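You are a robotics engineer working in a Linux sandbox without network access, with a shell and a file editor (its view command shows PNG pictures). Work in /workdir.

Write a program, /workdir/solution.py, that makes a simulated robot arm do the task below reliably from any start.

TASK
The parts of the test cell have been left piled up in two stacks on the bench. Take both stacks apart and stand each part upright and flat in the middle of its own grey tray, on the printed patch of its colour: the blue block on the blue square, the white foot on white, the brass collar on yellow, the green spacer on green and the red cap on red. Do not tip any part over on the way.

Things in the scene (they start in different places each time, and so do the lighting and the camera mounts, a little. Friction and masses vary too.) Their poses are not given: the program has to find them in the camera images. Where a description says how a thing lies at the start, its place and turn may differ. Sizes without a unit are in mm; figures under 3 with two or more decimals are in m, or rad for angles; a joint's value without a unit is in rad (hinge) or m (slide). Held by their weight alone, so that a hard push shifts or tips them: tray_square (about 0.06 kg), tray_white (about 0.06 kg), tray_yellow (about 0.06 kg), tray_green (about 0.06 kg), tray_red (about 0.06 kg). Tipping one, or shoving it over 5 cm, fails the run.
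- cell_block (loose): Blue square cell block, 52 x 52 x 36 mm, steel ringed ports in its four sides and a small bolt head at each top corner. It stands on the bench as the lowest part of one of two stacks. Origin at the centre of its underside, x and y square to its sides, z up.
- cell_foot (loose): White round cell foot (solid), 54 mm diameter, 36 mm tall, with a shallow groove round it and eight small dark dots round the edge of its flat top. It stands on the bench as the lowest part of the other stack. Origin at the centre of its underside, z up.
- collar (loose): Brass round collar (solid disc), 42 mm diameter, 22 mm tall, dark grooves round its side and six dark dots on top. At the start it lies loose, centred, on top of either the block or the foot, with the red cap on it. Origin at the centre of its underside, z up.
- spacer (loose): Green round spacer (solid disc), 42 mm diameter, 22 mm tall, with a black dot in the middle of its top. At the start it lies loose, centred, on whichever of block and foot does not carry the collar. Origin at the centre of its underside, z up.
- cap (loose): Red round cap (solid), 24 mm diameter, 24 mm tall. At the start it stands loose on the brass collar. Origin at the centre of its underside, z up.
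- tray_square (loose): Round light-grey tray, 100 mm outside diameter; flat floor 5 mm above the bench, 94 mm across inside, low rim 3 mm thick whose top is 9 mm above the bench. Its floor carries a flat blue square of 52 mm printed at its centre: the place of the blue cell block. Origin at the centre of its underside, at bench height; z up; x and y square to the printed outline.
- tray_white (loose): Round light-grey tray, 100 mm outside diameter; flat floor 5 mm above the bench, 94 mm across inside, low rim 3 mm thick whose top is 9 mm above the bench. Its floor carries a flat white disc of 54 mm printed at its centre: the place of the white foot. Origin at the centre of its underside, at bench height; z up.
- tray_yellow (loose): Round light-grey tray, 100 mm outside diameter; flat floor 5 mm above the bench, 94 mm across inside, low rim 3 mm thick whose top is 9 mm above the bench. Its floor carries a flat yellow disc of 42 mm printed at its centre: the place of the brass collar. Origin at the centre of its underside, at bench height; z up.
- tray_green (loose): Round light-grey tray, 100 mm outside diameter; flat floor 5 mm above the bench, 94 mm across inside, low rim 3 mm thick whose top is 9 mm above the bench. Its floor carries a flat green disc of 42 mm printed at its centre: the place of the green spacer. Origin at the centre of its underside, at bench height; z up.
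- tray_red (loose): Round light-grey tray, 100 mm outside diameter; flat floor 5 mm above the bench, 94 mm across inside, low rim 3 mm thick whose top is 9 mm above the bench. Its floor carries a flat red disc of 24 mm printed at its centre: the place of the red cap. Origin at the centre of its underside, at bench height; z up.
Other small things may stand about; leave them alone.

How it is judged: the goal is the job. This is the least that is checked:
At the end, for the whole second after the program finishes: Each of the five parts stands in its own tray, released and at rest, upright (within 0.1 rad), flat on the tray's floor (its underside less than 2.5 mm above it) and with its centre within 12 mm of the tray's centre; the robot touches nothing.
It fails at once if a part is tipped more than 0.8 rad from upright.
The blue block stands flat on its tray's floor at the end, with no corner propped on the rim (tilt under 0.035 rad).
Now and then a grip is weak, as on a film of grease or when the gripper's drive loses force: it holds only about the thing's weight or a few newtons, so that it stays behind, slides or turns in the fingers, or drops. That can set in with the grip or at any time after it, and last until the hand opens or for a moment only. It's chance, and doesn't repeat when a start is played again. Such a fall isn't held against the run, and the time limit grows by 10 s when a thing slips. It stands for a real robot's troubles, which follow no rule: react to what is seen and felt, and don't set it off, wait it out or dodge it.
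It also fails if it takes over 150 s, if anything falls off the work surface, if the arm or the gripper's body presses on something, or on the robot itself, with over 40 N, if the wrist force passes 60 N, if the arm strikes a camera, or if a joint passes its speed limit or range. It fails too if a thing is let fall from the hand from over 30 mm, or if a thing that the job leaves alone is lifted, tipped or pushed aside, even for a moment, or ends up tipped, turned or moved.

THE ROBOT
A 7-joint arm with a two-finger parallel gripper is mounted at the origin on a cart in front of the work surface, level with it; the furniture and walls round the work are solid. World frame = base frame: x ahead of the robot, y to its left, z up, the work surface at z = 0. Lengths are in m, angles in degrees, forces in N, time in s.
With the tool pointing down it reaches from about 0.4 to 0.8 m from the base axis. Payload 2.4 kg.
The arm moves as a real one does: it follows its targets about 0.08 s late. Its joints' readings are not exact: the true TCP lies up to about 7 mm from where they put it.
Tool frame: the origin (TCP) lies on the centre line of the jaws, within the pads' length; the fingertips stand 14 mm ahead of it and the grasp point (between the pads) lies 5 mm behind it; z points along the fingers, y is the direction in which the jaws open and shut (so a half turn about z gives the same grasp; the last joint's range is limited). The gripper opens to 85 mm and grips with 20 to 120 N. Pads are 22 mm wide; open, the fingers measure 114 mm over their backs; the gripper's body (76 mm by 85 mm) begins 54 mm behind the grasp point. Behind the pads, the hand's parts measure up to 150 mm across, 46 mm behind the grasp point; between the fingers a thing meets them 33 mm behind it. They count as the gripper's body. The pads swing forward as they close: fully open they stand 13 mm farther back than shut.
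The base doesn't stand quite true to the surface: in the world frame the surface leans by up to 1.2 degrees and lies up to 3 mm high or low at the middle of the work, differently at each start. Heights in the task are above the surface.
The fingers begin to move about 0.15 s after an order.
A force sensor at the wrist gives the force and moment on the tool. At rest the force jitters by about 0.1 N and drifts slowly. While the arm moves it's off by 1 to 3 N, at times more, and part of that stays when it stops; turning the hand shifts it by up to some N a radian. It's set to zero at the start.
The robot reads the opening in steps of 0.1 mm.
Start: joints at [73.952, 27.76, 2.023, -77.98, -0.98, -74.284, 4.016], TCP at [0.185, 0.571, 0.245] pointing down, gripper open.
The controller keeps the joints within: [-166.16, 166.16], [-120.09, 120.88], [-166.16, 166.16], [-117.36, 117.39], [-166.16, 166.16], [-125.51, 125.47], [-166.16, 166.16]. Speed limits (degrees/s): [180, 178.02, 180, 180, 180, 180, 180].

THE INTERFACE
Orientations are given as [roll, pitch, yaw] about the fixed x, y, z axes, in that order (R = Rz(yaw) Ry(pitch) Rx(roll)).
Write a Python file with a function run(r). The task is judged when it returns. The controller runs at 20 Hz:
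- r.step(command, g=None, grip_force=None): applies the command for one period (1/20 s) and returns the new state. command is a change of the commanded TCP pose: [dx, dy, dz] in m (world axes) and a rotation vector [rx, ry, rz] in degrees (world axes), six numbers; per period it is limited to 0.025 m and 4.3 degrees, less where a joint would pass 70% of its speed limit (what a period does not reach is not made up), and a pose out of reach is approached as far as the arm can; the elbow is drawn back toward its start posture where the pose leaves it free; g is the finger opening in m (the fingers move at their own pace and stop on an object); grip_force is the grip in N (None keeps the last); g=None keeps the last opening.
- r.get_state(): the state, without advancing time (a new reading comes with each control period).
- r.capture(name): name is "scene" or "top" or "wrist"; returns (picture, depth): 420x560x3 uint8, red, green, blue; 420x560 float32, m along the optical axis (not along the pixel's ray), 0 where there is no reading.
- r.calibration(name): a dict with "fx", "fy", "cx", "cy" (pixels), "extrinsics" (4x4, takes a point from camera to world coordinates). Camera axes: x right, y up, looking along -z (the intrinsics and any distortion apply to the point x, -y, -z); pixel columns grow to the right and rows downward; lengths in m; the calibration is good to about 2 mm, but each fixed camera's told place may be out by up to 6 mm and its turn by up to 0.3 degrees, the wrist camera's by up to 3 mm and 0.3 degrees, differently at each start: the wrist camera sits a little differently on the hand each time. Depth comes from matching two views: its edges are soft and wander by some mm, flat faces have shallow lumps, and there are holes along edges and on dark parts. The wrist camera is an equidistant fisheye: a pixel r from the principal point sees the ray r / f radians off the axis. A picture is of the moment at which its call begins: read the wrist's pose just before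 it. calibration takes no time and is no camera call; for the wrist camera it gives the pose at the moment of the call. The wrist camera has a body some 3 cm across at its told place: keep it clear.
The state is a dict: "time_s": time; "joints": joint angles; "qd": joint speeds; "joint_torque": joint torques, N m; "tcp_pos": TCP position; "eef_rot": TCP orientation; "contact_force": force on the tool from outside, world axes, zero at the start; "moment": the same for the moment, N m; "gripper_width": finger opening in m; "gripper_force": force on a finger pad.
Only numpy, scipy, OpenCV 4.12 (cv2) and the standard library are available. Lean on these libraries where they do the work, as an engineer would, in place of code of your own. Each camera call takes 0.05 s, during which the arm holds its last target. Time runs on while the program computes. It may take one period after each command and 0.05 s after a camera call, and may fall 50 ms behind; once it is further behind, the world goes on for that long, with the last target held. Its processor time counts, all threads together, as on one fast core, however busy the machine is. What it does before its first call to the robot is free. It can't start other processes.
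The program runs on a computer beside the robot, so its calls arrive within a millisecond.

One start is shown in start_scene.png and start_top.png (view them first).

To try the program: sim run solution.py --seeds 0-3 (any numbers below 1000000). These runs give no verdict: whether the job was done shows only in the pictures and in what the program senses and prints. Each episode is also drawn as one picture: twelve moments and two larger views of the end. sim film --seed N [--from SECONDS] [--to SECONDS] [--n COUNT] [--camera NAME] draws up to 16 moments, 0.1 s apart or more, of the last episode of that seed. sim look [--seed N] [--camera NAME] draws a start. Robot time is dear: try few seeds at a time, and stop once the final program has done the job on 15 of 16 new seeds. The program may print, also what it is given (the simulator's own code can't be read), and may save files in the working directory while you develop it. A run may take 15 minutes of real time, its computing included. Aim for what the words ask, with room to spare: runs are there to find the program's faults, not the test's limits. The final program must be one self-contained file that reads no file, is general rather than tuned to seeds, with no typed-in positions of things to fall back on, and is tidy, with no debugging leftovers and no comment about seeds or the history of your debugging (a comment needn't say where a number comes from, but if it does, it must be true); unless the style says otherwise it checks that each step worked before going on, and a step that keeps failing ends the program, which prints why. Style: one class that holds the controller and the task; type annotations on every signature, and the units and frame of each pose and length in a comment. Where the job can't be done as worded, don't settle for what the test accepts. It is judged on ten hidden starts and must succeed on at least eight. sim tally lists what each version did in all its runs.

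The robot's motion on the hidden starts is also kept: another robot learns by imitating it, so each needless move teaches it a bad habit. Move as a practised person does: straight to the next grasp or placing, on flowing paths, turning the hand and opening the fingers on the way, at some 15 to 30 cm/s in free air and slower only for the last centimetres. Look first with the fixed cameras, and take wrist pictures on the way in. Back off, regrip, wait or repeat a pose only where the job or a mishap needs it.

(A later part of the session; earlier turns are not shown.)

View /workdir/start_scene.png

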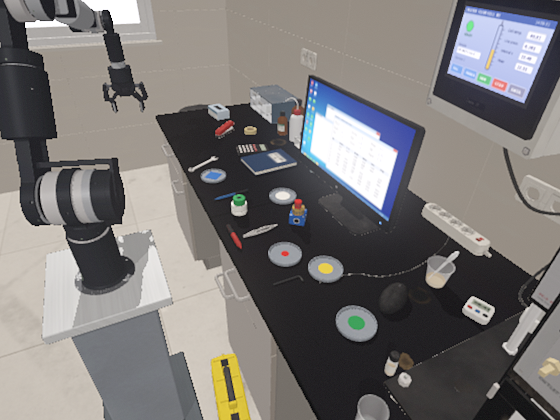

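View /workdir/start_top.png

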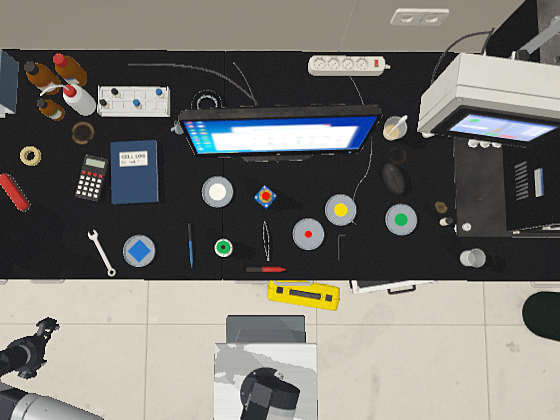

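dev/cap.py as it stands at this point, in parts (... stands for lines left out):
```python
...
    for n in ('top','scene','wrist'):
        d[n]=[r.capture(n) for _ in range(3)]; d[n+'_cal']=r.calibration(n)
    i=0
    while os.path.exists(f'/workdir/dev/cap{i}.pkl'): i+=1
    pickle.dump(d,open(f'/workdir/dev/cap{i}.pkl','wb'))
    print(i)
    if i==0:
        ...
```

```bash
cd /workdir; cat > solution.py <<'E'
"""Take two stacks of test-cell parts apart and stand each part in its own tray.

Lengths are in m, angles in degrees, forces in N and times in s throughout.

Frames
  world: the robot's base frame.
  bench: the world frame, tilted and lifted so that the bench top is z = 0.
  hand:  origin at the TCP, x toward the wrist camera, y along the jaws' travel, z up the arm.
A pose is [x, y, z, roll, pitch, yaw] of the hand frame in the bench frame, so that
roll = pitch = 0 is the hand pointing straight down at the bench.
"""
from __future__ import annotations

from collections import deque
from itertools import permutations
from types import SimpleNamespace as Record
from typing import Any

import cv2
import numpy as np
from scipy.ndimage import gaussian_filter1d
from scipy.optimize import least_squares, linear_sum_assignment
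from scipy.spatial import cKDTree
from scipy.spatial.transform import Rotation

# Size of each part (m) and the colour that it shares with its tray's patch.
PARTS = {
    "cap": Record(width=0.024, height=0.024, colour="red"),
    "collar": Record(width=0.042, height=0.022, colour="yellow"),
    "spacer": Record(width=0.042, height=0.022, colour="green"),
    "foot": Record(width=0.054, height=0.036, colour="white"),
    "block": Record(width=0.052, height=0.036, colour="blue"),
}
# Lowest and highest OpenCV HSV of each colour, with hue shifted so that red does not wrap.
HUE_SHIFT = 20
COLOURS = {
    "red": ((6, 100, 50), (29, 255, 255)),
    "yellow": ((32, 75, 50), (58, 255, 255)),
    "green": ((66, 75, 40), (106, 255, 255)),
    "blue": ((110, 95, 50), (140, 255, 255)),
    "white": ((0, 0, 85), (180, 65, 255)),
}
TRAY_RADIUS, TRAY_FLOOR, TRAY_RIM = 0.050, 0.005, 0.009  # m; floor and rim above the bench
SEARCH_ZONE = (0.36, 0.82)  # m, bench frame: least x, and greatest distance from the base axis
LEAST_REACH = 0.44  # m from the base axis: nearer in, the elbow comes to the end of its range

PERIOD = 0.05  # s
FREE_SPEED, CARRY_SPEED = 0.28, 0.23  # m/s: with an empty hand, with a part
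GRASP_SPEED, LOWER_SPEED, TOUCH_SPEED = 0.07, 0.05, 0.01  # m/s: over the last centimetres
ACCELERATION = 0.8  # m/s^2
TURN_RATE = 65.0  # degrees/s
WRIST_RANGE = 157.0  # degrees that the hand may turn either way from the arm's heading
BEND_HEIGHT, BEND_LENGTH = 0.035, 0.080  # m: size of a path's rounded corners
LOOK_DISTANCE = 0.022  # m still to go, on the level, when the aiming picture is taken
ROOM = 0.025  # m wanted between the hand and any obstacle

MAX_OPENING, FINGER_GAP = 0.085, 0.013  # m: full opening; room on each side of a part
GRIP_FORCE, TOUCH_FORCE, BUMP_FORCE = 30.0, 2.5, 8.0  # N
MAX_TRIES = 5
FLIP = Rotation.from_euler("x", 180, degrees=True)  # between the tool frame and the hand frame


class Unstacker:
    """Finds the parts and trays, plans the order of work and drives the arm."""

    def __init__(self, robot: Any) -> None:
        self.robot = robot
        self.state = robot.get_state()
        self.bench = np.eye(4)  # takes bench-frame points to the world frame (m)
        self.pose = np.zeros(6)  # the commanded pose
        self.path = np.empty((0, 6))  # poses still to be commanded, one per period
        self.opening = MAX_OPENING  # the commanded finger opening (m)
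        self.forces: deque[np.ndarray] = deque(maxlen=8)  # latest on this path (N, world frame)
        self.rays: dict[str, np.ndarray] = {}  # per camera: its pixels' rays at unit depth

        # Each part and tray has `at`, the centre of its underside or floor (m, bench frame),
        # `yaw` (degrees, bench frame; for the square ones) and `surveyed`, where the top camera
        # put it, which is None once the wrist camera has seen it.
        self.parts: dict[str, Record] = {}
        self.trays: dict[str, Record] = {}
        self.under: dict[str, str] = {}  # which part each stacked part stands on
        self.sightings: list[np.ndarray] = []  # pairs [surveyed, seen] (m, bench frame)
        self.clutter = np.empty((0, 3))  # surveyed points on everything else (m, bench frame)
        self.obstacles = cKDTree(self.clutter)  # the same, corrected by the sightings

        self.todo = set(PARTS)
        self.jobs: list[tuple[str, float, float]] = []  # part, yaw to pick it, yaw to place it
        self.held: str | None = None  # the part in the fingers
        self.released: str | None = None  # the part just let go and not yet checked

    # ------------------------------------------------------------------ cameras

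    def look(self, camera: str) -> Record:
        """Take a picture; its `points`, the camera's `pose` (4x4) and the `hand` pose: m, bench frame."""
        lens = self.robot.calibration(camera)
        self.state = self.robot.get_state()
        picture, depth = self.robot.capture(camera)
        if camera not in self.rays:
            row, column = np.indices(depth.shape, dtype=np.float32)
            x, y = (column - lens["cx"]) / lens["fx"], (lens["cy"] - row) / lens["fy"]
            angle = np.hypot(x, y) + 1e-9
            stretch = np.tan(angle) / angle if camera == "wrist" else 1.0
            self.rays[camera] = np.dstack([x * stretch, y * stretch, -np.ones_like(x)]).astype(np.float32)
        pose = np.linalg.inv(self.bench) @ lens["extrinsics"]
        points = cv2.transform(self.rays[camera] * depth[..., None], pose[:3])
        points[depth == 0] = np.nan
        hsv = cv2.cvtColor(picture, cv2.COLOR_RGB2HSV)
        hsv[..., 0] = (hsv[..., 0] + HUE_SHIFT) % 180
        return Record(camera=camera, lens=lens, pose=pose, hand=self.measured_pose(), hsv=hsv, points=points)

    @staticmethod
    def coloured(view: Record, colour: str) -> np.ndarray:
        """Mask of the pixels of a colour."""
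        return cv2.inRange(view.hsv, *COLOURS[colour]) > 0

    @staticmethod
    def sample(view: Record, image: np.ndarray, points: np.ndarray) -> np.ndarray:
        """Read an image where a 2-D grid of points (m, bench frame) appears; NaN off its edge."""
        x, y, z = np.moveaxis((points - view.pose[:3, 3]) @ view.pose[:3, :3], -1, 0)
        off_axis = np.hypot(x, y) + 1e-9
        scale = np.arctan2(off_axis, -z) / off_axis if view.camera == "wrist" else -1 / z
        column = view.lens["cx"] + view.lens["fx"] * x * scale
        row = view.lens["cy"] - view.lens["fy"] * y * scale
        return cv2.remap(image.astype(np.float32), column.astype(np.float32), row.astype(np.float32),
                         cv2.INTER_LINEAR, borderValue=(np.nan,) * 4)

    @staticmethod
    def spokes(centre: np.ndarray, radii: np.ndarray, axes: np.ndarray = np.eye(3)) -> np.ndarray:
        """Polar grid [direction, radius] in the x-y plane of `axes` (m, bench frame)."""
        angle = np.linspace(0, 2 * np.pi, 120, endpoint=False)
        directions = np.column_stack([np.cos(angle), np.sin(angle)]) @ axes[:, :2].T
        return centre + directions[:, None] * radii[:, None]

    @staticmethod
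    def outline(grid: np.ndarray, inside: np.ndarray, outside: np.ndarray) -> np.ndarray:
        """Where each spoke of a polar grid first passes from inside to outside (m, bench frame)."""
        first_out = outside.argmax(axis=1)
        before = inside & (np.arange(grid.shape[1]) < first_out[:, None])
        last_in = grid.shape[1] - 1 - before[:, ::-1].argmax(axis=1)
        clear = np.flatnonzero(before.any(axis=1) & (first_out - last_in <= 5))
        return (grid[clear, last_in[clear]] + grid[clear, first_out[clear]]) / 2

    @staticmethod
    def fit_outline(edge: np.ndarray, width: float, square: bool = False) -> Record | None:
        """Fit a circle or square of known width (m) to 2-D edge points round the origin (m).

        Gives its `centre` (m) and `yaw` (degrees) in the points' frame, or None if it fits badly.
        """
        def misfit(fit: np.ndarray) -> np.ndarray:
            offset = (edge - fit[:2]) @ [1, 1j] * np.exp(-1j * fit[2])
            size = np.maximum(abs(offset.real), abs(offset.imag)) if square else abs(offset)
            return size - width / 2

        if len(edge) < 25:
            return None
        guesses = [np.array([0, 0, turn]) for turn in np.radians(np.arange(5, 90, 10))]
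        guess = guesses[int(np.argmin([abs(misfit(guess)).sum() for guess in guesses]))]
        fit = least_squares(misfit, guess, loss="soft_l1", f_scale=0.0007, x_scale=[1, 1, 40], max_nfev=25)
        if np.mean(abs(fit.fun) < 0.0025) < 0.65:
            return None
        return Record(centre=fit.x[:2], yaw=float(np.degrees(fit.x[2])))

    @staticmethod
    def fit_plane(points: np.ndarray, bands: tuple[float, ...]) -> np.ndarray:
        """Fit z = a x + b y + c in the points' frame (m), keeping ever narrower bands (m) of them."""
        design = np.column_stack([points[:, :2], np.ones(len(points))]).astype(float)
        plane = np.array([0, 0, np.median(points[:, 2])])
        for band in bands:
            near = abs(design @ plane - points[:, 2]) < band
            plane = np.linalg.lstsq(design[near], points[near, 2], rcond=None)[0]
        return plane

    @staticmethod
    def plane_axes(plane: np.ndarray) -> np.ndarray:
        """The least rotation (3x3) that takes the z axis to a plane's normal."""
        return Rotation.align_vectors([[-plane[0], -plane[1], 1]], [[0, 0, 1]])[0].as_matrix()

    def see_tray(self, view: Record, near: np.ndarray) -> np.ndarray | None:
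        """Centre of the floor of the tray at about `near` in a wrist view (both m, bench frame).

        The rim is taken from the depth, as the picture smears while the hand moves.
        """
        at, radii = near.copy(), np.arange(0.025, 0.075, 0.0005)
        for _ in range(2):
            grid = self.spokes(at + [0, 0, 0.003], radii)
            height = self.sample(view, view.points[..., 2], grid) - at[2]
            grey = self.sample(view, self.coloured(view, "white"), grid) > 0.5
            floor = height[grey & (radii < 0.043) & (abs(height) < 0.012)]
            if len(floor) < 50:
                return None
            height, at[2] = height - np.median(floor), at[2] + np.median(floor)
            edge = self.outline(grid, (height > 0) & (height < 0.008), height < -0.002)
            fit = self.fit_outline((edge - at)[:, :2], 2 * TRAY_RADIUS)
            if fit is None:
                return None
            at[:2] += fit.centre
        return at

    def see_part(self, view: Record, name: str, near: np.ndarray, slack: float = 0.025) -> Record | None:
        """Find a part by its flat top in a wrist view, within `slack` of `near` (m, bench frame).

        Gives `at`, the centre of its underside (m), and its `tilt` and `yaw` (degrees), bench frame.
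        """
        size = PARTS[name]
        glaring = view.hsv[..., 2] > 245
        points = view.points[self.coloured(view, size.colour) | glaring]
        points = points[(np.linalg.norm(points[:, :2] - near[:2], axis=1) < 0.7 * size.width + slack)
                        & (abs(points[:, 2] - near[2] - size.height) < 0.018)]
        if len(points) < 150:
            return None
        highest = points[:, 2] > np.percentile(points[:, 2], 90) - 0.25 * size.width
        centre = np.median(points[highest], axis=0)
        face = points[np.linalg.norm(points - centre, axis=1) < 0.42 * size.width]
        if len(face) < 60:
            return None
        plane = self.fit_plane(face, (0.02, 0.003, 0.0015))
        centre[2] = plane @ [*centre[:2], 1]
        axes = self.plane_axes(plane)
        grid = self.spokes(centre, np.arange(0.2 * size.width, 1.1 * size.width, 0.0005), axes)
        height = (self.sample(view, view.points, grid) - centre) @ axes[:, 2]
        edge = self.outline(grid, abs(height) < 0.003, height < -0.003)
        fit = self.fit_outline(((edge - centre) @ axes)[:, :2], size.width, name == "block")
        flat = np.median(abs((face - centre) @ axes[:, 2])) < 0.00055
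        if fit is None or not flat:
            return None
        return Record(at=centre + axes @ [*fit.centre, -size.height], yaw=fit.yaw,
                      tilt=float(np.degrees(np.arccos(min(axes[2, 2], 1)))))

    def spot(self, view: Record, name: str) -> list[np.ndarray]:
        """Undersides (m, bench frame) of whatever in a view might be a part, likeliest first."""
        size, height = PARTS[name], view.points[..., 2]
        mask = (self.coloured(view, size.colour) & self.in_zone(view.points)
                & (height > 0.6 * size.height) & (height < min(0.1, view.hand[2] - 0.02)))
        _, labels, stats, _ = cv2.connectedComponentsWithStats(mask.astype(np.uint8))
        found = []
        for label in np.flatnonzero(stats[1:, cv2.CC_STAT_AREA] > 100) + 1:
            points = view.points[labels == label]
            if size.width / 2 < np.ptp(points[:, :2], axis=0).max() < 2 * size.width:
                summit = np.percentile(points[:, 2], 80)
                found.append(np.append(np.median(points[:, :2], axis=0), summit - size.height))
        away = [np.linalg.norm(at[:2] - self.parts[name].at[:2]) for at in found]
        return [found[index] for index in np.argsort(away)]

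    # ------------------------------------------------------------------ survey

    @staticmethod
    def in_zone(points: np.ndarray) -> np.ndarray:
        """Mask of the points (m, bench frame) that lie ahead of the robot and within its reach."""
        return (points[..., 0] > SEARCH_ZONE[0]) & (np.hypot(points[..., 0], points[..., 1]) < SEARCH_ZONE[1])

    @staticmethod
    def surveyed(at: np.ndarray, yaw: float = 0.0) -> Record:
        """A part or tray that the top camera puts at `at` (m) and `yaw` (degrees), bench frame."""
        return Record(at=at, yaw=yaw, surveyed=at, surroundings=np.empty((0, 3)))

    def survey(self) -> None:
        """Find the bench, the trays, the stacks and the obstacles with the top camera."""
        top = self.look("top")
        level = top.points[self.in_zone(top.points) & (abs(top.points[..., 2]) < 0.03)]
        plane = self.fit_plane(level[::5], (0.02, 0.008, 0.005, 0.004))
        self.bench[:3, :3], self.bench[2, 3] = self.plane_axes(plane), plane[2]
        to_bench = np.linalg.inv(self.bench)
        top.pose, top.points = to_bench @ top.pose, cv2.transform(top.points, to_bench[:3])
        self.pose = self.measured_pose()
        self.find_trays(top)
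        self.find_stacks(top)
        x, y, z = np.moveaxis(top.points, -1, 0)
        raised = (x > SEARCH_ZONE[0]) & (np.hypot(x, y) < SEARCH_ZONE[1] + 0.1) & (z > 0.014) & (z < 0.75)
        cloud = top.points[cv2.morphologyEx(raised.astype(np.uint8), cv2.MORPH_OPEN, np.ones((2, 2)))
                           & raised > 0]
        for thing in (self.parts["block"], self.parts["foot"], *self.trays.values()):
            cloud = cloud[(np.linalg.norm(cloud[:, :2] - thing.at[:2], axis=1) > 0.055) | (cloud[:, 2] > 0.1)]
        self.clutter = cloud[np.unique(np.round(cloud / 0.007), axis=0, return_index=True)[1]]
        self.obstacles = cKDTree(self.clutter)

    def find_trays(self, top: Record) -> None:
        """Find the five grey discs on the bench and tell them apart by their patches."""
        cell, far = 0.003, SEARCH_ZONE[1]  # m
        grid = np.moveaxis(np.mgrid[SEARCH_ZONE[0] - 0.06:far:cell, -far:far:cell], 0, -1)
        grid = np.dstack([grid, np.full(grid.shape[:2], TRAY_FLOOR)])
        grey = self.coloured(top, "white") & ~(abs(top.points[..., 2]) > 0.025)
        radius = np.hypot(*np.mgrid[-21:22, -21:22]) * cell
        ring, halo = (radius > 0.037) & (radius < 0.049), (radius > 0.051) & (radius < 0.062)
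        score = cv2.filter2D(np.nan_to_num(self.sample(top, grey, grid)), -1, ring / ring.sum() - halo / halo.sum())
        score[~self.in_zone(grid)] = 0
        centres = []
        for _ in PARTS:
            best = np.unravel_index(score.argmax(), score.shape)
            if score[best] < 0.45:
                raise RuntimeError("the top camera does not show five trays")
            polar = self.spokes(grid[best], np.arange(0.040, 0.060, 0.0005))
            inside = self.sample(top, grey, polar) > 0.5
            fit = self.fit_outline((self.outline(polar, inside, ~inside) - grid[best])[:, :2], 2 * TRAY_RADIUS)
            centres.append(grid[best] + (0 if fit is None else [*fit.centre, 0]))
            score[np.linalg.norm(grid - grid[best], axis=2) < 1.6 * TRAY_RADIUS] = 0
        match = np.array([[self.share(top, size.colour, centre, (0.002, 0.006)) for centre in centres]
                          for size in PARTS.values()])
        for name, row, column in zip(PARTS, *linear_sum_assignment(match, maximize=True)):
            if match[row, column] < 0.4:
                raise RuntimeError(f"no tray shows the patch for the {name}")
            self.trays[name] = self.surveyed(centres[column])
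        self.trays["block"].yaw = self.square_yaw(top, self.trays["block"].at)

    def share(self, view: Record, colour: str, centre: np.ndarray, radii: tuple[float, ...]) -> float:
        """How much of some level circles (m) about `centre` (m, bench frame) has a colour."""
        return float(self.sample(view, self.coloured(view, colour), self.spokes(centre, np.array(radii))).mean())

    def square_yaw(self, top: Record, centre: np.ndarray) -> float:
        """Turn (degrees) of the blue square about `centre` (m, bench frame), from its corners."""
        grid = self.spokes(centre, np.arange(0.025, 0.038, 0.001))
        blue = self.sample(top, self.coloured(top, "blue"), grid)
        corners = (blue * np.exp(4j * np.angle((grid - centre)[..., :2] @ [1, 1j]))).sum()
        return float(np.degrees(np.angle(corners)) / 4 + 45)

    def find_stacks(self, top: Record) -> None:
        """Find each stack by its uppermost part, and see which of the two stands on the block."""
        base, middle = PARTS["block"].height, PARTS["collar"].height  # m
        for name, z in (("spacer", base), ("cap", base + middle)):
            size = PARTS[name]
            mask = self.coloured(top, size.colour)
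            raised = self.in_zone(top.points) & (abs(top.points[..., 2] - z - size.height) < 0.025)
            labels = cv2.connectedComponents(mask.astype(np.uint8))[1]
            votes = np.bincount(labels[mask & raised], minlength=1)
            if votes.max() < 10:
                raise RuntimeError(f"the top camera does not show the {name}")
            eye, ray = top.pose[:3, 3], top.pose[:3, :3] @ self.rays["top"][labels == votes.argmax()].mean(axis=0)
            at = eye + ray * (z + 0.6 * size.height - eye[2]) / ray[2]
            self.parts[name] = self.surveyed(np.append(at[:2], z))
        self.parts["collar"] = self.surveyed(self.parts["cap"].at - [0, 0, middle])
        blue = {name: self.share(top, "blue", self.parts[name].at, (0.024, 0.028)) for name in ("collar", "spacer")}
        on_foot, on_block = sorted(blue, key=blue.get)
        self.under = {"cap": "collar", on_block: "block", on_foot: "foot"}
        self.parts["foot"] = self.surveyed(self.parts[on_foot].at - [0, 0, base])
        self.parts["block"] = self.surveyed(self.parts[on_block].at - [0, 0, base],
                                            self.square_yaw(top, self.parts[on_block].at))

    def corrected(self, points: np.ndarray) -> np.ndarray:
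        """Shift and turn surveyed points (m, bench frame) as the wrist camera's sightings suggest."""
        surveyed, seen = np.moveaxis(np.array(self.sightings), 1, 0)
        centre, shift = surveyed.mean(axis=0), (seen - surveyed).mean(axis=0)
        arm, error = surveyed - centre, seen - surveyed - shift
        turn = np.cross(arm, error)[:, 2].sum() / ((arm[:, :2] ** 2).sum() + 0.05)  # rad, damped
        return points + shift + np.cross([0, 0, turn], points - centre)

    def sight(self, thing: Record, at: np.ndarray) -> None:
        """Put a part or tray where the wrist camera sees it (m, bench frame); correct the survey."""
        if thing.surveyed is not None:
            self.sightings.append(np.array([thing.surveyed, at]))
            self.obstacles = cKDTree(self.corrected(self.clutter), balanced_tree=False)
            for other in (*self.parts.values(), *self.trays.values()):
                if other.surveyed is not None:
                    other.at = self.corrected(other.surveyed)
        thing.at, thing.surveyed = at, None

    # ------------------------------------------------------------------ planning

    @staticmethod
    def tip_depth(opening: float) -> float:
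        """How far the fingertips stand below the TCP (m) at an opening (m); they swing on an arc."""
        return 0.014 - 0.0575 + float(np.sqrt(0.0575 ** 2 - (opening / 2 - 0.0057) ** 2))

    def grip_height(self, name: str) -> float:
        """Height of the TCP above a part's underside (m), with the fingertips below its middle."""
        return PARTS[name].height / 2 - 0.005 + self.tip_depth(PARTS[name].width)

    @staticmethod
    def opening_for(name: str) -> float:
        """The finger opening (m) with which to go round a part."""
        return min(PARTS[name].width + 2 * FINGER_GAP, MAX_OPENING)

    def part_points(self, places: dict[str, np.ndarray]) -> np.ndarray:
        """Points round the tops of parts standing at `places` (both m, bench frame)."""
        rims = [self.spokes(at + [0, 0, PARTS[name].height],
                            np.array([PARTS[name].width * (0.7 if name == "block" else 0.5)]))[::6, 0]
                for name, at in places.items()]
        return np.vstack([np.empty((0, 3)), *rims])

    def crowding(self, obstacles: cKDTree, name: str, tcp: np.ndarray, yaw: np.ndarray) -> np.ndarray:
        """Cost of the nearness to obstacles of the hand, opened for a part.

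        `tcp` [..., 3] (m) and `yaw` [...] (degrees) are in the bench frame and broadcast together.
        """
        # Spheres [x, y, z, radius] (m, hand frame): pads, links, knuckles; body, camera, wrist.
        jaw = self.opening_for(name) / 2
        finger = ((jaw + 0.002, 0.0, 0.012), (jaw + 0.008, 0.025, 0.018), (0.056, 0.051, 0.021), (0.040, 0.080, 0.022))
        x, y, z, radius = np.array([(0, side * y, z, radius) for side in (-1, 1) for y, z, radius in finger]
                                   + [(0, 0, 0.1, 0.043), (0.069, -0.012, 0.128, 0.022), (0, 0, 0.32, 0.05)]).T
        level = (x + 1j * y) * np.exp(1j * np.radians(yaw))[..., None]
        centres = tcp[..., None, :] + np.stack([level.real, level.imag, np.broadcast_to(z, level.shape)], axis=-1)
        gap = obstacles.query(centres, distance_upper_bound=radius.max() + ROOM)[0] - radius
        return ((np.maximum(ROOM - gap, 0) / 0.005) ** 2).sum(axis=-1)

    @staticmethod
    def twist(tcp: np.ndarray, yaw: np.ndarray) -> np.ndarray:
        """Size of the hand's turn from the arm's heading (degrees) at `tcp` (m) and `yaw`, bench frame."""
        return abs(yaw - np.degrees(np.arctan2(tcp[..., 1], tcp[..., 0])))

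    def best_order(self, first: str | None) -> tuple[str, ...]:
        """The shortest way through the remaining parts that always takes a stack's top."""
        def length(order: tuple[str, ...]) -> float:
            buried = any(order.index(upper) > order.index(lower) for upper, lower in self.under.items()
                         if upper in order and lower in order)
            if buried or (first in order and order[0] != first):
                return np.inf
            starts = [self.pose[:3]] + [self.trays[name].at for name in order]
            return float(sum(np.linalg.norm(self.parts[name].at - at) for name, at in zip(order, starts)))

        return min(permutations(sorted(self.todo)), key=length)

    def yaw_options(self, name: str, site: Record) -> tuple[np.ndarray, np.ndarray]:
        """Yaws (degrees, bench frame) at which the hand can work at a part or tray, and their cost.

        The hand goes square to the block and to its patch unless there is no room for that.
        """
        if name == "block":
            askew = np.array([0, -6, 6, -12, 12])
            yaws = (site.yaw + np.arange(-630, 631, 90)[:, None] + askew).ravel()
            cost = np.resize(np.where(askew == 0, 0, 25 + abs(askew)), len(yaws))
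        else:
            yaws = self.pose[5] + np.arange(-480, 481, 6)
            cost = np.zeros(len(yaws))
        allowed = self.twist(site.at, yaws) < WRIST_RANGE
        return yaws[allowed], cost[allowed]

    def leg_cost(self, name: str, start: np.ndarray, start_yaws: np.ndarray,
                 end: np.ndarray, end_yaws: np.ndarray) -> np.ndarray:
        """Cost [end yaw, start yaw] of a straight move between TCPs (m; degrees; bench frame)."""
        turn = end_yaws[:, None] - start_yaws
        shares = np.linspace(0, 1, int(np.linalg.norm(end - start) / 0.03) + 3)
        tcps = start + shares[:, None] * (end - start) + [0, 0, 0.05]
        circle = np.arange(0.0, 360.0, 12.0)
        tight = self.crowding(self.obstacles, name, tcps[:, None], circle)
        worst = np.zeros(turn.shape)
        for share, tcp, row in zip(shares, tcps, tight):
            yaws = start_yaws + share * turn
            overturn = np.maximum(self.twist(tcp, yaws) - WRIST_RANGE - 2, 0)
            worst = np.maximum(worst, np.interp(yaws, circle, row, period=360) + 10 * overturn)
        return (turn / 45) ** 2 + worst / 2

    def plan(self, first: str | None = None) -> None:
        """Choose the order of the remaining jobs, and yaws that give little turning and much room."""
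        order = self.best_order(first)
        places = {name: part.at for name, part in self.parts.items()}
        yaws, cost, last, stages = self.pose[5:], np.zeros(1), self.pose[:3], []
        for name in order:
            others = {other: at for other, at in places.items() if other not in (name, *self.below(name))}
            neighbours = cKDTree(np.vstack([self.part_points(others), self.parts[name].surroundings]))
            for site in (self.parts[name], self.trays[name]):
                tcp = site.at + [0, 0, self.grip_height(name)]
                options, penalty = self.yaw_options(name, site)
                total = cost + self.leg_cost(name, last, yaws, tcp, options)
                cost = (total.min(axis=1) + penalty + self.crowding(neighbours, name, tcp, options)
                        + np.maximum(self.crowding(self.obstacles, name, tcp, options),
                                     self.crowding(self.obstacles, name, tcp + [0, 0, 0.05], options)))
                stages.append((options, total.argmin(axis=1)))
                yaws, last = options, tcp
            places[name] = self.trays[name].at
        choice, chosen = int(cost.argmin()), []
        for options, came_from in reversed(stages):
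            chosen.insert(0, float(options[choice]))
            choice = came_from[choice]
        self.jobs = list(zip(order, chosen[::2], chosen[1::2]))

    def below(self, name: str) -> list[str]:
        """The parts under a part, from the top down."""
        return [self.under[name], *self.below(self.under[name])] if name in self.under else []

    def track(self, goal: np.ndarray, bow: float, shares: np.ndarray) -> np.ndarray:
        """Points [x, y] (m, bench frame) at shares of the way to a pose, bowed sideways by `bow` (m)."""
        way = goal[:2] - self.pose[:2]
        side = np.array([-way[1], way[0]]) / (np.linalg.norm(way) + 1e-9)
        return self.pose[:2] + shares[:, None] * way + bow * np.sin(np.pi * shares)[:, None] * side

    def best_bow(self, name: str, goal: np.ndarray) -> float:
        """The sideways bow (m) that keeps the way to a pose clear of tall things and within reach."""
        span = np.linalg.norm(goal[:2] - self.pose[:2])
        shares = np.linspace(0, 1, int(span / 0.015) + 3)
        heights = self.pose[2] + shares * (goal[2] - self.pose[2]) + 0.05
        yaws = self.pose[5] + shares * (goal[5] - self.pose[5])
        bows = np.linspace(-1, 1, 13) * min(0.06, span / 5)
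        tcps = np.array([np.column_stack([self.track(goal, bow, shares), heights]) for bow in bows])
        folded = np.maximum(LEAST_REACH - np.hypot(tcps[..., 0], tcps[..., 1]), 0) / 0.005
        cost = (self.crowding(self.obstacles, name, tcps, yaws) + folded ** 2).sum(axis=1) + (bows / 0.02) ** 2
        return float(bows[cost.argmin()])

    def ground_height(self, name: str, track: np.ndarray) -> float:
        """Height (m, bench frame) that the fingertips must clear along a track (m, bench frame)."""
        others = {other: part.at for other, part in self.parts.items() if other != name}
        points = np.vstack([self.obstacles.data[self.obstacles.data[:, 2] < 0.06], self.part_points(others)])
        aside = cKDTree(track).query(points[:, :2], distance_upper_bound=0.1)[0]
        under_fingers, under_knuckles = points[aside < 0.055, 2], points[aside < 0.095, 2] - 0.04
        return float(max(under_fingers.max(initial=TRAY_RIM), under_knuckles.max(initial=0)))

    def route(self, name: str, goal: np.ndarray, leave: float, enter: float) -> None:
        """Lay a path with or for a part to the pose `goal`: straight up, over, and straight down.

        It is upright at least as far as the TCP heights `leave` and `enter` (m, bench frame).
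        """
        bow = self.best_bow(name, goal)
        hang = self.grip_height(name) if self.held else self.tip_depth(0.03)
        over = self.ground_height(name, self.track(goal, bow, np.linspace(0, 1, 60))) + hang
        leave, enter = max(leave, over), max(enter, over)

        # The side view of the path: [distance along the track, height] (m).
        span = np.linalg.norm(goal[:2] - self.pose[:2]) + 1e-6
        rising = self.pose[2] < leave + BEND_HEIGHT - 0.005 and span > 0.01
        start = np.array([0, self.pose[2]])
        first = np.array([0, leave + BEND_HEIGHT]) if rising else start
        second = np.array([span, enter + BEND_HEIGHT if span > 0.01 else max(enter, start[1])])
        bend = (second - first) * min(BEND_LENGTH / np.linalg.norm(second - first), 0.5)
        corners = [(np.array([0, max(leave, start[1])]), first, first + bend)] if rising else []
        corners.append((second - bend, second, np.array([span, enter])))
        u = np.linspace(0, 1, 25)[:, None]
        curves = [(1 - u) ** 2 * a + 2 * u * (1 - u) * b + u ** 2 * c for a, b, c in corners]
        crossing = np.linspace(first + bend if rising else start, second - bend, 60)
        side = np.vstack([start, *curves[:-1], crossing, curves[-1], [span, goal[2]]])

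        knots = np.column_stack([self.track(goal, bow, side[:, 0] / span), side[:, 1]])
        self.schedule(knots, goal, (1, -12), LOWER_SPEED if self.held else GRASP_SPEED)

    def go_straight(self, goal: np.ndarray, last_speed: float = FREE_SPEED) -> None:
        """Lay a straight path to the pose `goal`, with its last centimetres at `last_speed` (m/s)."""
        self.schedule(np.array([self.pose[:3], goal[:3]]), goal, (0, 1), last_speed)

    def schedule(self, knots: np.ndarray, goal: np.ndarray, turning: tuple[int, int], last_speed: float) -> None:
        """Time a line through `knots` (m, bench frame) that ends at `last_speed` (m/s) and then at rest.

        The hand turns to the pose `goal` between the two knots numbered in `turning`.
        """
        reach = np.append(0, np.linalg.norm(np.diff(knots, axis=0), axis=1).cumsum())
        s, ds = np.linspace(0, reach[-1] + 1e-6, int(reach[-1] / 0.001) + 5, retstep=True)
        points = np.column_stack([np.interp(s, reach, axis) for axis in knots.T])
        share = np.interp(s, reach[list(turning)] + [0, 1e-9], [0, 1])
        share = (share + share ** 2 * (3 - 2 * share)) / 2
        angles = self.pose[3:] + share[:, None] * (goal[3:] - self.pose[3:])
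        curving = gaussian_filter1d(np.gradient(np.gradient(points, ds, axis=0), ds, axis=0), 4, axis=0)
        limit = np.minimum.reduce([
            np.where(s > s[-1] - 0.012, last_speed, CARRY_SPEED if self.held else FREE_SPEED),
            np.sqrt(1.3 * ACCELERATION / (np.linalg.norm(curving, axis=1) + 1e-6)),
            TURN_RATE / (np.linalg.norm(np.gradient(angles, ds, axis=0), axis=1) + 1e-6)])
        limit[[0, -1]] = 0
        ramp = 2 * ACCELERATION * s
        speeding = np.minimum.accumulate(limit ** 2 - ramp) + ramp
        slowing = np.minimum.accumulate((limit ** 2 + ramp)[::-1])[::-1] - ramp
        speed = np.sqrt(np.maximum(np.minimum(speeding, slowing), 0))
        time = np.append(0, (2 * ds / (speed[1:] + speed[:-1])).cumsum())
        ticks = np.arange(0, time[-1] + 2 * PERIOD, PERIOD)
        poses = np.column_stack([np.interp(ticks, time, axis) for axis in np.hstack([points, angles]).T])
        self.path = gaussian_filter1d(poses, 0.8, axis=0, mode="nearest")
        self.path[-1] = poses[-1]
        self.forces.clear()

    def retarget(self, goal: np.ndarray) -> None:
        """Bend the rest of the path smoothly so that it ends at the pose `goal`."""
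        end = self.path[-1] if len(self.path) else self.pose
        change = goal - end
        periods = int(max(6, np.linalg.norm(change[:3]) / 0.002, abs(change[3:]).max() / 1.5))
        self.path = np.vstack([self.path, np.tile(end, (max(periods - len(self.path), 0), 1))])
        share = np.minimum(np.arange(1, len(self.path) + 1) / periods, 1)[:, None]
        self.path = self.path + share ** 2 * (3 - 2 * share) * change

    # ------------------------------------------------------------------ motion

    @staticmethod
    def attitude(pose: np.ndarray) -> Rotation:
        """Rotation from the hand frame to the bench frame at a pose."""
        return Rotation.from_euler("xyz", pose[3:], degrees=True)

    def measured_pose(self) -> np.ndarray:
        """The pose that the joints report, with its yaw within half a turn of the commanded one."""
        to_bench = Rotation.from_matrix(self.bench[:3, :3]).inv()
        tool = Rotation.from_euler("xyz", self.state["eef_rot"], degrees=True)
        angles = (to_bench * tool * FLIP).as_euler("xyz", degrees=True)
        angles[2] += 360 * np.round((self.pose[5] - angles[2]) / 360)
        return np.append(to_bench.apply(self.state["tcp_pos"] - self.bench[:3, 3]), angles)

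    def command(self, pose: np.ndarray) -> None:
        """Command a pose for one period."""
        turn = (self.attitude(pose) * self.attitude(self.pose).inv()).as_rotvec(degrees=True)
        move = np.append(self.bench[:3, :3] @ (pose[:3] - self.pose[:3]), self.bench[:3, :3] @ turn)
        self.state = self.robot.step(move, self.opening, GRIP_FORCE)
        self.pose = pose.copy()
        self.forces.append(self.state["contact_force"])

    def advance(self) -> None:
        """Command the next pose of the path, or hold still at its end."""
        pose, self.path = (self.path[0] if len(self.path) else self.pose), self.path[1:]
        self.command(pose)

    def follow(self, distance: float = -1.0, spare: int = 0, watch_grip: bool = False) -> str:
        """Follow the path until `distance` (m, on the level) or `spare` periods of it are left.

        Returns "done", or why it stopped short: "bumped", "dropped" or, if watched for, "slipped".
        """
        while len(self.path) > spare and np.linalg.norm(self.path[-1, :2] - self.pose[:2]) > distance:
            was_firm = self.state["gripper_force"] > GRIP_FORCE / 2
            self.advance()
            loads = np.linalg.norm(self.forces, axis=1)
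            if loads[-1] > np.median(loads) + BUMP_FORCE:
                return "bumped"
            if self.held and not self.gripping():
                return "dropped"
            if watch_grip and was_firm and self.state["gripper_force"] < GRIP_FORCE / 2:
                return "slipped"
        return "done"

    def gripping(self) -> bool:
        """Whether the held part is still between the fingers."""
        width = self.state["gripper_width"]
        return width > PARTS[self.held].width - 0.004 or (width > 0.005 and self.state["gripper_force"] > 1)

    def glance(self) -> Record:
        """Take a wrist picture on the move, spreading the period it takes over its neighbours."""
        if len(self.path) > 3:
            self.command(self.path[:2].mean(axis=0))
            self.path = self.path[2:]
        return self.look("wrist")

    def brake(self) -> None:
        """Come smoothly to rest along the path."""
        if len(self.path):
            step = self.path[0] - self.pose
            for share in (0.7, 0.4, 0.15):
                self.command(self.pose + share * step)
        self.path = self.path[:0]

    def recoil(self) -> None:
        """Back away from whatever the hand has bumped into, the way it is pushed."""
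        push = self.forces[-1] - np.median(self.forces, axis=0)
        print(f"Bumped into something with {np.linalg.norm(push):.0f} N; backing off.")
        self.command(self.measured_pose())
        self.go_straight(self.pose + np.append(0.02 * push / np.linalg.norm(push), np.zeros(3)))
        while len(self.path):
            self.advance()

    def close_fingers(self) -> None:
        """Close the fingers while the path ends, and wait until they stand still."""
        self.opening = 0.0
        for _ in range(30):
            before = self.state["gripper_width"]
            self.advance()
            width = self.state["gripper_width"]
            if width < 0.005 or (self.state["gripper_force"] > 1 and before - width < 0.0004):
                return

    def open_fingers(self, name: str) -> None:
        """Let go of a part, and wait until the fingers are clear of it."""
        self.opening, self.held = self.opening_for(name), None
        clear = min(max(self.state["gripper_width"], PARTS[name].width) + 0.003, self.opening - 0.002)
        for _ in range(30):
            self.advance()
            if self.state["gripper_width"] > clear:
                return
        raise RuntimeError("the fingers do not open")

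    def resynchronise(self) -> None:
        """Take up, while at rest, any commanded motion that the arm has not been able to make."""
        measured = self.measured_pose()
        if np.linalg.norm(measured[:3] - self.pose[:3]) > 0.004 or abs(measured[3:] - self.pose[3:]).max() > 1:
            self.pose = measured

    # ------------------------------------------------------------------ the task

    def stands_in_tray(self, name: str, seen: Record) -> bool:
        """Whether a part as seen stands flat in the middle of its tray."""
        off = seen.at - self.trays[name].at  # m, bench frame
        return bool(np.hypot(*off[:2]) < 0.006 and abs(off[2]) < 0.002 and seen.tilt < 3)

    def check_released(self) -> bool:
        """While rising from the part just let go, see that it stands in the middle of its tray."""
        name, self.released = self.released, None
        part, tray = self.parts[name], self.trays[name]
        below = self.path[:, 2] < part.at[2] + PARTS[name].height + 0.030
        if self.follow(spare=len(self.path) - below.argmin() - 1) == "bumped":
            self.recoil()
        view = self.glance()
        seen, floor = self.see_part(view, name, part.at), self.see_tray(view, tray.at)
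        if floor is not None:
            self.sight(tray, floor)
        if seen is None or not self.stands_in_tray(name, seen):
            print(f"The {name} is not seen standing in the middle of its tray.")
            self.brake()
            self.find_again(name)
            return False
        print(f"The {name} stands {np.hypot(*(seen.at - tray.at)[:2]) * 1000:.1f} mm from the middle "
              f"of its tray, tilted {seen.tilt:.1f} degrees.")
        return len(self.path) > 0

    def find_again(self, name: str) -> None:
        """Look for a part that is not where it should be, and plan the work anew from it."""
        part, size, tray = self.parts[name], PARTS[name], self.trays[name]
        self.opening, self.held = self.opening_for(name), None
        for rise in (0.06, 0.14, 0.08):  # m of the TCP above the part's top
            goal = np.array([*part.at + [0, 0, size.height + rise], 0, 0, self.pose[5]])
            track = self.track(goal, 0.0, np.linspace(0, 1, 20))
            goal[2] = max(goal[2], self.ground_height(name, track) + 0.04)
            while goal[0] > LEAST_REACH and self.crowding(self.obstacles, name, goal[:3], goal[5]) > 16:
                goal[0] -= 0.005
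            self.go_straight(goal)
            if self.follow() == "bumped":
                self.recoil()
            view = self.look("wrist")
            candidates = self.spot(view, name)
            for near in candidates:
                seen = self.see_part(view, name, near, 0.01)
                if seen is None or seen.tilt > 25:
                    continue
                part.at, part.yaw, part.surveyed = seen.at, seen.yaw, None
                part.surroundings = self.surroundings(view, name)
                lower = self.under.get(name)
                if lower and np.linalg.norm((seen.at - self.parts[lower].at)[:2]) > PARTS[lower].width / 2:
                    del self.under[name]
                floor = self.see_tray(view, tray.at) if np.linalg.norm(seen.at - tray.at) < TRAY_RADIUS else None
                if floor is not None:
                    self.sight(tray, floor)
                if self.stands_in_tray(name, seen):
                    self.todo.discard(name)
                else:
                    self.todo.add(name)
                self.plan(first=name)
                return
            if candidates:
                part.at = candidates[0]
        raise RuntimeError(f"the {name} is not found standing anywhere; it may have fallen over")

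    def surroundings(self, view: Record, name: str) -> np.ndarray:
        """Points (m, bench frame) of the low things beside a part that the fingertips could meet."""
        points, size = view.points[::3, ::3].reshape(-1, 3), PARTS[name]
        offset = points - self.parts[name].at
        aside = np.hypot(offset[:, 0], offset[:, 1])
        return points[(aside > size.width * (0.71 if name == "block" else 0.5) + 0.006) & (aside < 0.08)
                      & (offset[:, 2] > 0.004) & (offset[:, 2] < size.height)]

    def aim_at_part(self, name: str, goal: np.ndarray) -> bool:
        """Look at a part on the way in, and correct the grasp pose `goal` and the path to it."""
        part = self.parts[name]
        seen = self.see_part(self.glance(), name, part.at)
        if seen is None or seen.tilt > 25:
            return False
        self.sight(part, seen.at)
        at = seen.at
        for lower in self.below(name):
            at = at - [0, 0, PARTS[lower].height]
            self.parts[lower].at, self.parts[lower].surveyed = at, None
        goal[:3] = seen.at + [0, 0, self.grip_height(name)]
        if name == "block":
            turn = (seen.yaw - part.yaw + 45) % 90 - 45
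            goal[5], part.yaw = goal[5] + turn, part.yaw + turn
        self.retarget(goal)
        return True

    def pick(self, name: str, yaw: float) -> bool:
        """Go to a part and grip it with the hand at about `yaw` (degrees, bench frame)."""
        part, size = self.parts[name], PARTS[name]
        goal = np.array([*part.at + [0, 0, self.grip_height(name)], 0, 0, yaw])
        self.route(name, goal, leave=0.0, enter=part.at[2] + size.height + 0.028)
        if self.released and not self.check_released():
            return False
        self.opening = self.opening_for(name)

        # The survey's whole error shows at the first part, so that one gets an early look as well.
        outcome = "done" if self.sightings else self.follow(0.08, spare=4)
        if outcome == "done" and not self.sightings:
            self.aim_at_part(name, goal)
        if outcome == "done":
            outcome = self.follow(LOOK_DISTANCE, spare=4)
        if outcome == "done":
            outcome = self.follow(spare=2) if self.aim_at_part(name, goal) else "unseen"
        if outcome == "done":
            self.close_fingers()
            if -0.005 < self.state["gripper_width"] - size.width < 0.22 * size.width:
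                self.held = name
                self.resynchronise()
                return True
            print(f"The fingers did not close on the {name}.")
            self.open_fingers(name)
            self.resynchronise()
            self.go_straight(self.pose + [0, 0, size.height, 0, 0, 0])
            outcome = self.follow()
        if outcome == "bumped":
            self.recoil()
        self.brake()
        self.find_again(name)
        return False

    def aim_at_tray(self, name: str, goal: np.ndarray) -> float:
        """Look at the held part and its tray, and correct the pose `goal` and the path to it.

        Returns the height (m) above the floor at which the path leaves the part.
        """
        tray, view = self.trays[name], self.glance()
        offset = np.array([0, 0, -self.grip_height(name)])  # of the part's lowest level (m, hand frame)
        seen = self.see_part(view, name, view.hand[:3] + offset, 0.008)
        floor = self.see_tray(view, tray.at)
        if floor is not None:
            self.sight(tray, floor)
        if seen is not None:
            offset = self.attitude(view.hand).inv().apply(seen.at - view.hand[:3])
            offset[2] -= PARTS[name].width / 2 * np.sin(np.radians(seen.tilt))
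        gap = 0.0005 if seen is not None and tray.surveyed is None else 0.018
        goal[:3] = tray.at - self.attitude(goal).apply(offset) + [0, 0, gap]
        self.retarget(goal)
        return gap

    def touch_down(self, gap: float) -> None:
        """Lower the held part from about `gap` (m) above the floor until the floor is felt."""
        self.path = self.path[:0]
        free, lowest = np.median(self.forces, axis=0)[2], self.pose[2] - gap - max(0.004, gap / 2)
        while self.state["contact_force"][2] < free + TOUCH_FORCE and self.pose[2] > lowest:
            self.command(self.pose - [0, 0, TOUCH_SPEED * PERIOD, 0, 0, 0])

    def place(self, name: str, yaw: float) -> None:
        """Carry the held part to its tray and set it down with the hand at `yaw` (degrees, bench frame)."""
        part, tray = self.parts[name], self.trays[name]
        goal = np.array([*tray.at + [0, 0, self.grip_height(name)], 0, 0, yaw])
        self.route(name, goal, leave=self.pose[2] + 0.005, enter=goal[2] + 0.022)
        outcome = self.follow(LOOK_DISTANCE, spare=4)
        if outcome == "bumped":
            return self.recoil()
        if outcome == "done":
            for _ in range(MAX_TRIES):
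                gap = self.aim_at_tray(name, goal)
                outcome = self.follow(spare=1, watch_grip=True)
                if outcome != "slipped":
                    break
                self.go_straight(goal, LOWER_SPEED)
        if outcome == "dropped":
            print(f"The {name} has slipped out of the fingers.")
            beneath = np.append(self.measured_pose()[:2], 0.0)
            if np.linalg.norm((beneath - part.at)[:2]) > 0.03:
                part.at = beneath
            self.opening = self.opening_for(name)
            self.brake()
            return self.find_again(name)
        if outcome != "bumped":
            self.touch_down(gap)
        elif np.linalg.norm(self.pose[:3] - goal[:3]) < 0.02:  # the part hung low and has landed early
            self.path = self.path[:0]
            self.command(self.measured_pose())
        else:
            return self.recoil()
        self.open_fingers(name)
        self.resynchronise()
        part.at, self.released = tray.at.copy(), name
        self.under.pop(name, None)
        self.todo.remove(name)
        self.jobs.pop(0)

    def run(self) -> None:
        """Do the job."""
        self.survey()
        self.plan()
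        tries = dict.fromkeys(PARTS, 0)
        while self.jobs:
            name, pick_yaw, place_yaw = self.jobs[0]
            tries[name] += 1
            if tries[name] > MAX_TRIES:
                raise RuntimeError(f"the {name} is not in its tray after {MAX_TRIES} tries")
            if self.held or self.pick(name, pick_yaw):
                self.place(name, place_yaw)
            if self.released and not self.jobs:
                self.go_straight(self.pose + [0, 0, 0.07, 0, 0, 0])
                self.check_released()
                self.follow()
        print("All five parts stand in their trays.")


def run(r: Any) -> None:
    """Do the job with the robot `r`, or say why it had to stop."""
    try:
        Unstacker(r).run()
    except RuntimeError as error:
        print(f"Stopped: {error}.")
E
cat > dev/t2.py <<'E'
import sys,glob,time
sys.path.insert(0,'/workdir/dev')
from t import *
from scipy.spatial import cKDTree
pics=[]
for p in sorted(glob.glob('dev/log_*.pkl')):
    tag=p[-8:-4]
    t0=time.process_time();u,f,log,shots,end=load(tag);t1=time.process_time();u.plan();t2=time.process_time()
    print(tag,'%.2f'%(t2-t1),len(u.clutter),[(n,round(a),round(b),round(float(max(u.crowding(u.obstacles,n,s.at+[0,0,.075],np.array(y)) for s,y in((u.parts[n],a),(u.trays[n],b)))))) for n,a,b in u.jobs])
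    im=np.zeros((300,700,3),'u1')
    for x,y,z in u.clutter[np.argsort(-u.clutter[:,2])]: cv2.circle(im,(int(350-y*450),int(300-(x-.3)*450)),1,(0,0,255) if z<.06 else (0,255,0) if z<.25 else (150,150,150),-1)
    for t in u.trays.values(): cv2.circle(im,(int(350-t.at[1]*450),int(300-(t.at[0]-.3)*450)),22,(255,255,255))
    pics.append(im);out=[];yaws=[]
    for sh in shots[1:]:
        if sh[0]!='wrist':continue
        f.cur=sh;v=u.look('wrist');held=sh[1]['gripper_force']>1
        ts=[k for k,t in u.trays.items() if np.hypot(*(t.at-v.hand[:3])[:2])<.045]
        if ts:
            k=ts[0];a=u.see_tray(v,u.trays[k].at);q=u.see_part(v,k,v.hand[:3]-[0,0,u.grip_height(k)] if held else u.trays[k].at,.008 if held else .025)
            out.append(k[:3]+('H' if held else 'C')+('' if a is not None else '!tray')+('' if q else '!part')+('%.1f'%(np.hypot(*(q.at-a)[:2])*1e3) if q and a is not None and not held else ''))
        else:
            ok=[k for k in u.parts if np.hypot(*(u.parts[k].at-v.hand[:3])[:2])<.11 and u.see_part(v,k,u.parts[k].at)]
            out.append('P'+'/'.join(o[:3] for o in ok) if ok else '!pick')
        if u.trays['block'].at is not None and not held and np.hypot(*(u.trays['block'].at-v.hand[:3])[:2])<.2:
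            a=u.see_tray(v,u.trays['block'].at)
            if a is not None and np.nanmax(u.sample(v,v.points[...,2],u.spokes(a,np.array([.01,.03,.04]))))<.015: yaws.append(round((u.square_yaw(v,a)-u.trays['block'].yaw+45)%90-45,1))
    print('    ',' '.join(out),yaws)
cv2.imwrite('dev/a.png',np.vstack([np.hstack(pics[i:i+2]) for i in (0,2,4)]))
E
OMP_NUM_THREADS=1 OPENBLAS_NUM_THREADS=1 python3 dev/t2.py
```

View /workdir/dev/a.png

```text
0211 0.08 8485 [('cap', 42, 12, 0), ('collar', -18, -48, 0), ('block', -72, -79, 0), ('spacer', 84, 84, 0), ('foot', 84, 84, 0)]
     Pcap Pcap capH capC0.3 Pcol colH colC1.3 Pblo bloH bloC3.0 Pspa spaH spaC4.0 Pfoo fooH fooC5.1 [-0.4]
0562 0.10 8448 [('spacer', 78, 84, 0), ('foot', 90, 96, 0), ('cap', 102, 114, 0), ('collar', 126, 132, 0), ('block', 117, 100, 0)]
     !pick Pspa spaH spaC1.2 Pfoo fooH fooC1.0 Pcap capH capC1.0 Pcol colH colC1.3 Pblo bloH bloC1.0 [-0.1]
0935 0.05 8560 [('spacer', 84, 96, 0), ('cap', 108, 126, 0), ('collar', 144, 162, 1), ('foot', 150, 144, 0), ('block', 129, 71, 0)]
     Pspa spaH spaC0.9 Pcap Pcap/col []
1438 0.08 8349 [('cap', -42, -66, 0), ('spacer', -90, -108, 0), ('collar', -138, -174, 5), ('block', -63, -76, 1), ('foot', -78, -78, 0)]
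     Pcap Pcap capH capC0.7 Pspa spaH spaC1.7 Pcol colH colC1.4 Pblo bloH bloC0.7 Pfoo fooH fooC1.1 []
1503 0.07 8378 [('spacer', 84, 96, 0), ('cap', 114, 144, 0), ('foot', 138, 126, 0), ('collar', 114, 108, 0), ('block', 97, 82, 0)]
     !pick Pspa Pspa Pspa spaH spaC1.9 Pcap capH capC0.6 Pfoo fooH fooC1.0 Pcol colH colC0.4 Pblo bloH bloC0.5 [nan]
2089 0.04 8524 [('spacer', 78, 84, 0), ('cap', 96, 108, 0), ('collar', 120, 132, 0), ('block', 136, 102, 0), ('foot', 102, 102, 0)]
     !pick Pspa spaH spaC0.6 Pcap capH capC0.5 Pcol colH colC0.1 Pblo bloH bloC0.7 Pfoo fooH fooC0.5 [nan, 1.4]
2106 0.11 8633 [('spacer', 78, 84, 0), ('block', 87, 46, 0), ('cap', 168, 150, 12), ('collar', 168, 162, 17), ('foot', 168, 114, 21)]
     !pick Pspa spaH spaC0.4 Pblo bloH bloC1.1 Pcap capH capC0.8 Pcol colH colC0.7 Pfoo fooH fooC!tray []
4774 0.05 8157 [('spacer', 36, 0, 0), ('cap', -36, -42, 0), ('block', -49, -61, 0), ('collar', -48, -48, 0), ('foot', -48, -48, 0)]
     Pspa spaH spaC!tray Pcap capH capC2.5 Pblo !pick []
5523 0.06 8534 [('spacer', 72, 72, 0), ('cap', 78, 84, 0), ('collar', 90, 96, 0), ('block', 98, 119, 2), ('foot', 114, 126, 0)]
     !pick Pspa spaH spaC1.1 Pcap capH capC0.3 Pcol colH colC0.5 Pblo bloH bloC1.1 Pfoo fooH fooC0.3 []
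5524 0.06 8068 [('spacer', 132, 132, 0), ('cap', 132, 132, 0), ('collar', 132, 102, 0), ('block', 74, 123, 6), ('foot', 132, 132, 0)]
     Pspa spaH spaC2.3 Pcap capH capC1.9 Pcol colH colC0.7 Pblo bloH bloC1.7 Pfoo fooH fooC1.7 [nan, 0.2, 0.4, 0.1]
5655 0.08 8401 [('cap', 120, 138, 0), ('collar', 126, 102, 0), ('foot', 78, 60, 0), ('spacer', 42, 30, 0), ('block', 15, 5, 0)]
     Pcap capH capC!tray Pcol colH colC0.8 Pfoo fooH fooC0.8 Pspa spaH spaC!tray Pblo bloH bloC1.2 []
5914 0.06 8747 [('cap', 84, 96, 0), ('spacer', 108, 114, 0), ('block', 134, 144, 0), ('collar', 144, 144, 0), ('foot', 144, 138, 0)]
     Pcap Pcap capH capC0.3 Pspa spaH spaC1.1 Pblo bloH bloC0.9 Pcol colH colC0.5 Pfoo fooH fooC1.0 [0.3, 0.3]
```

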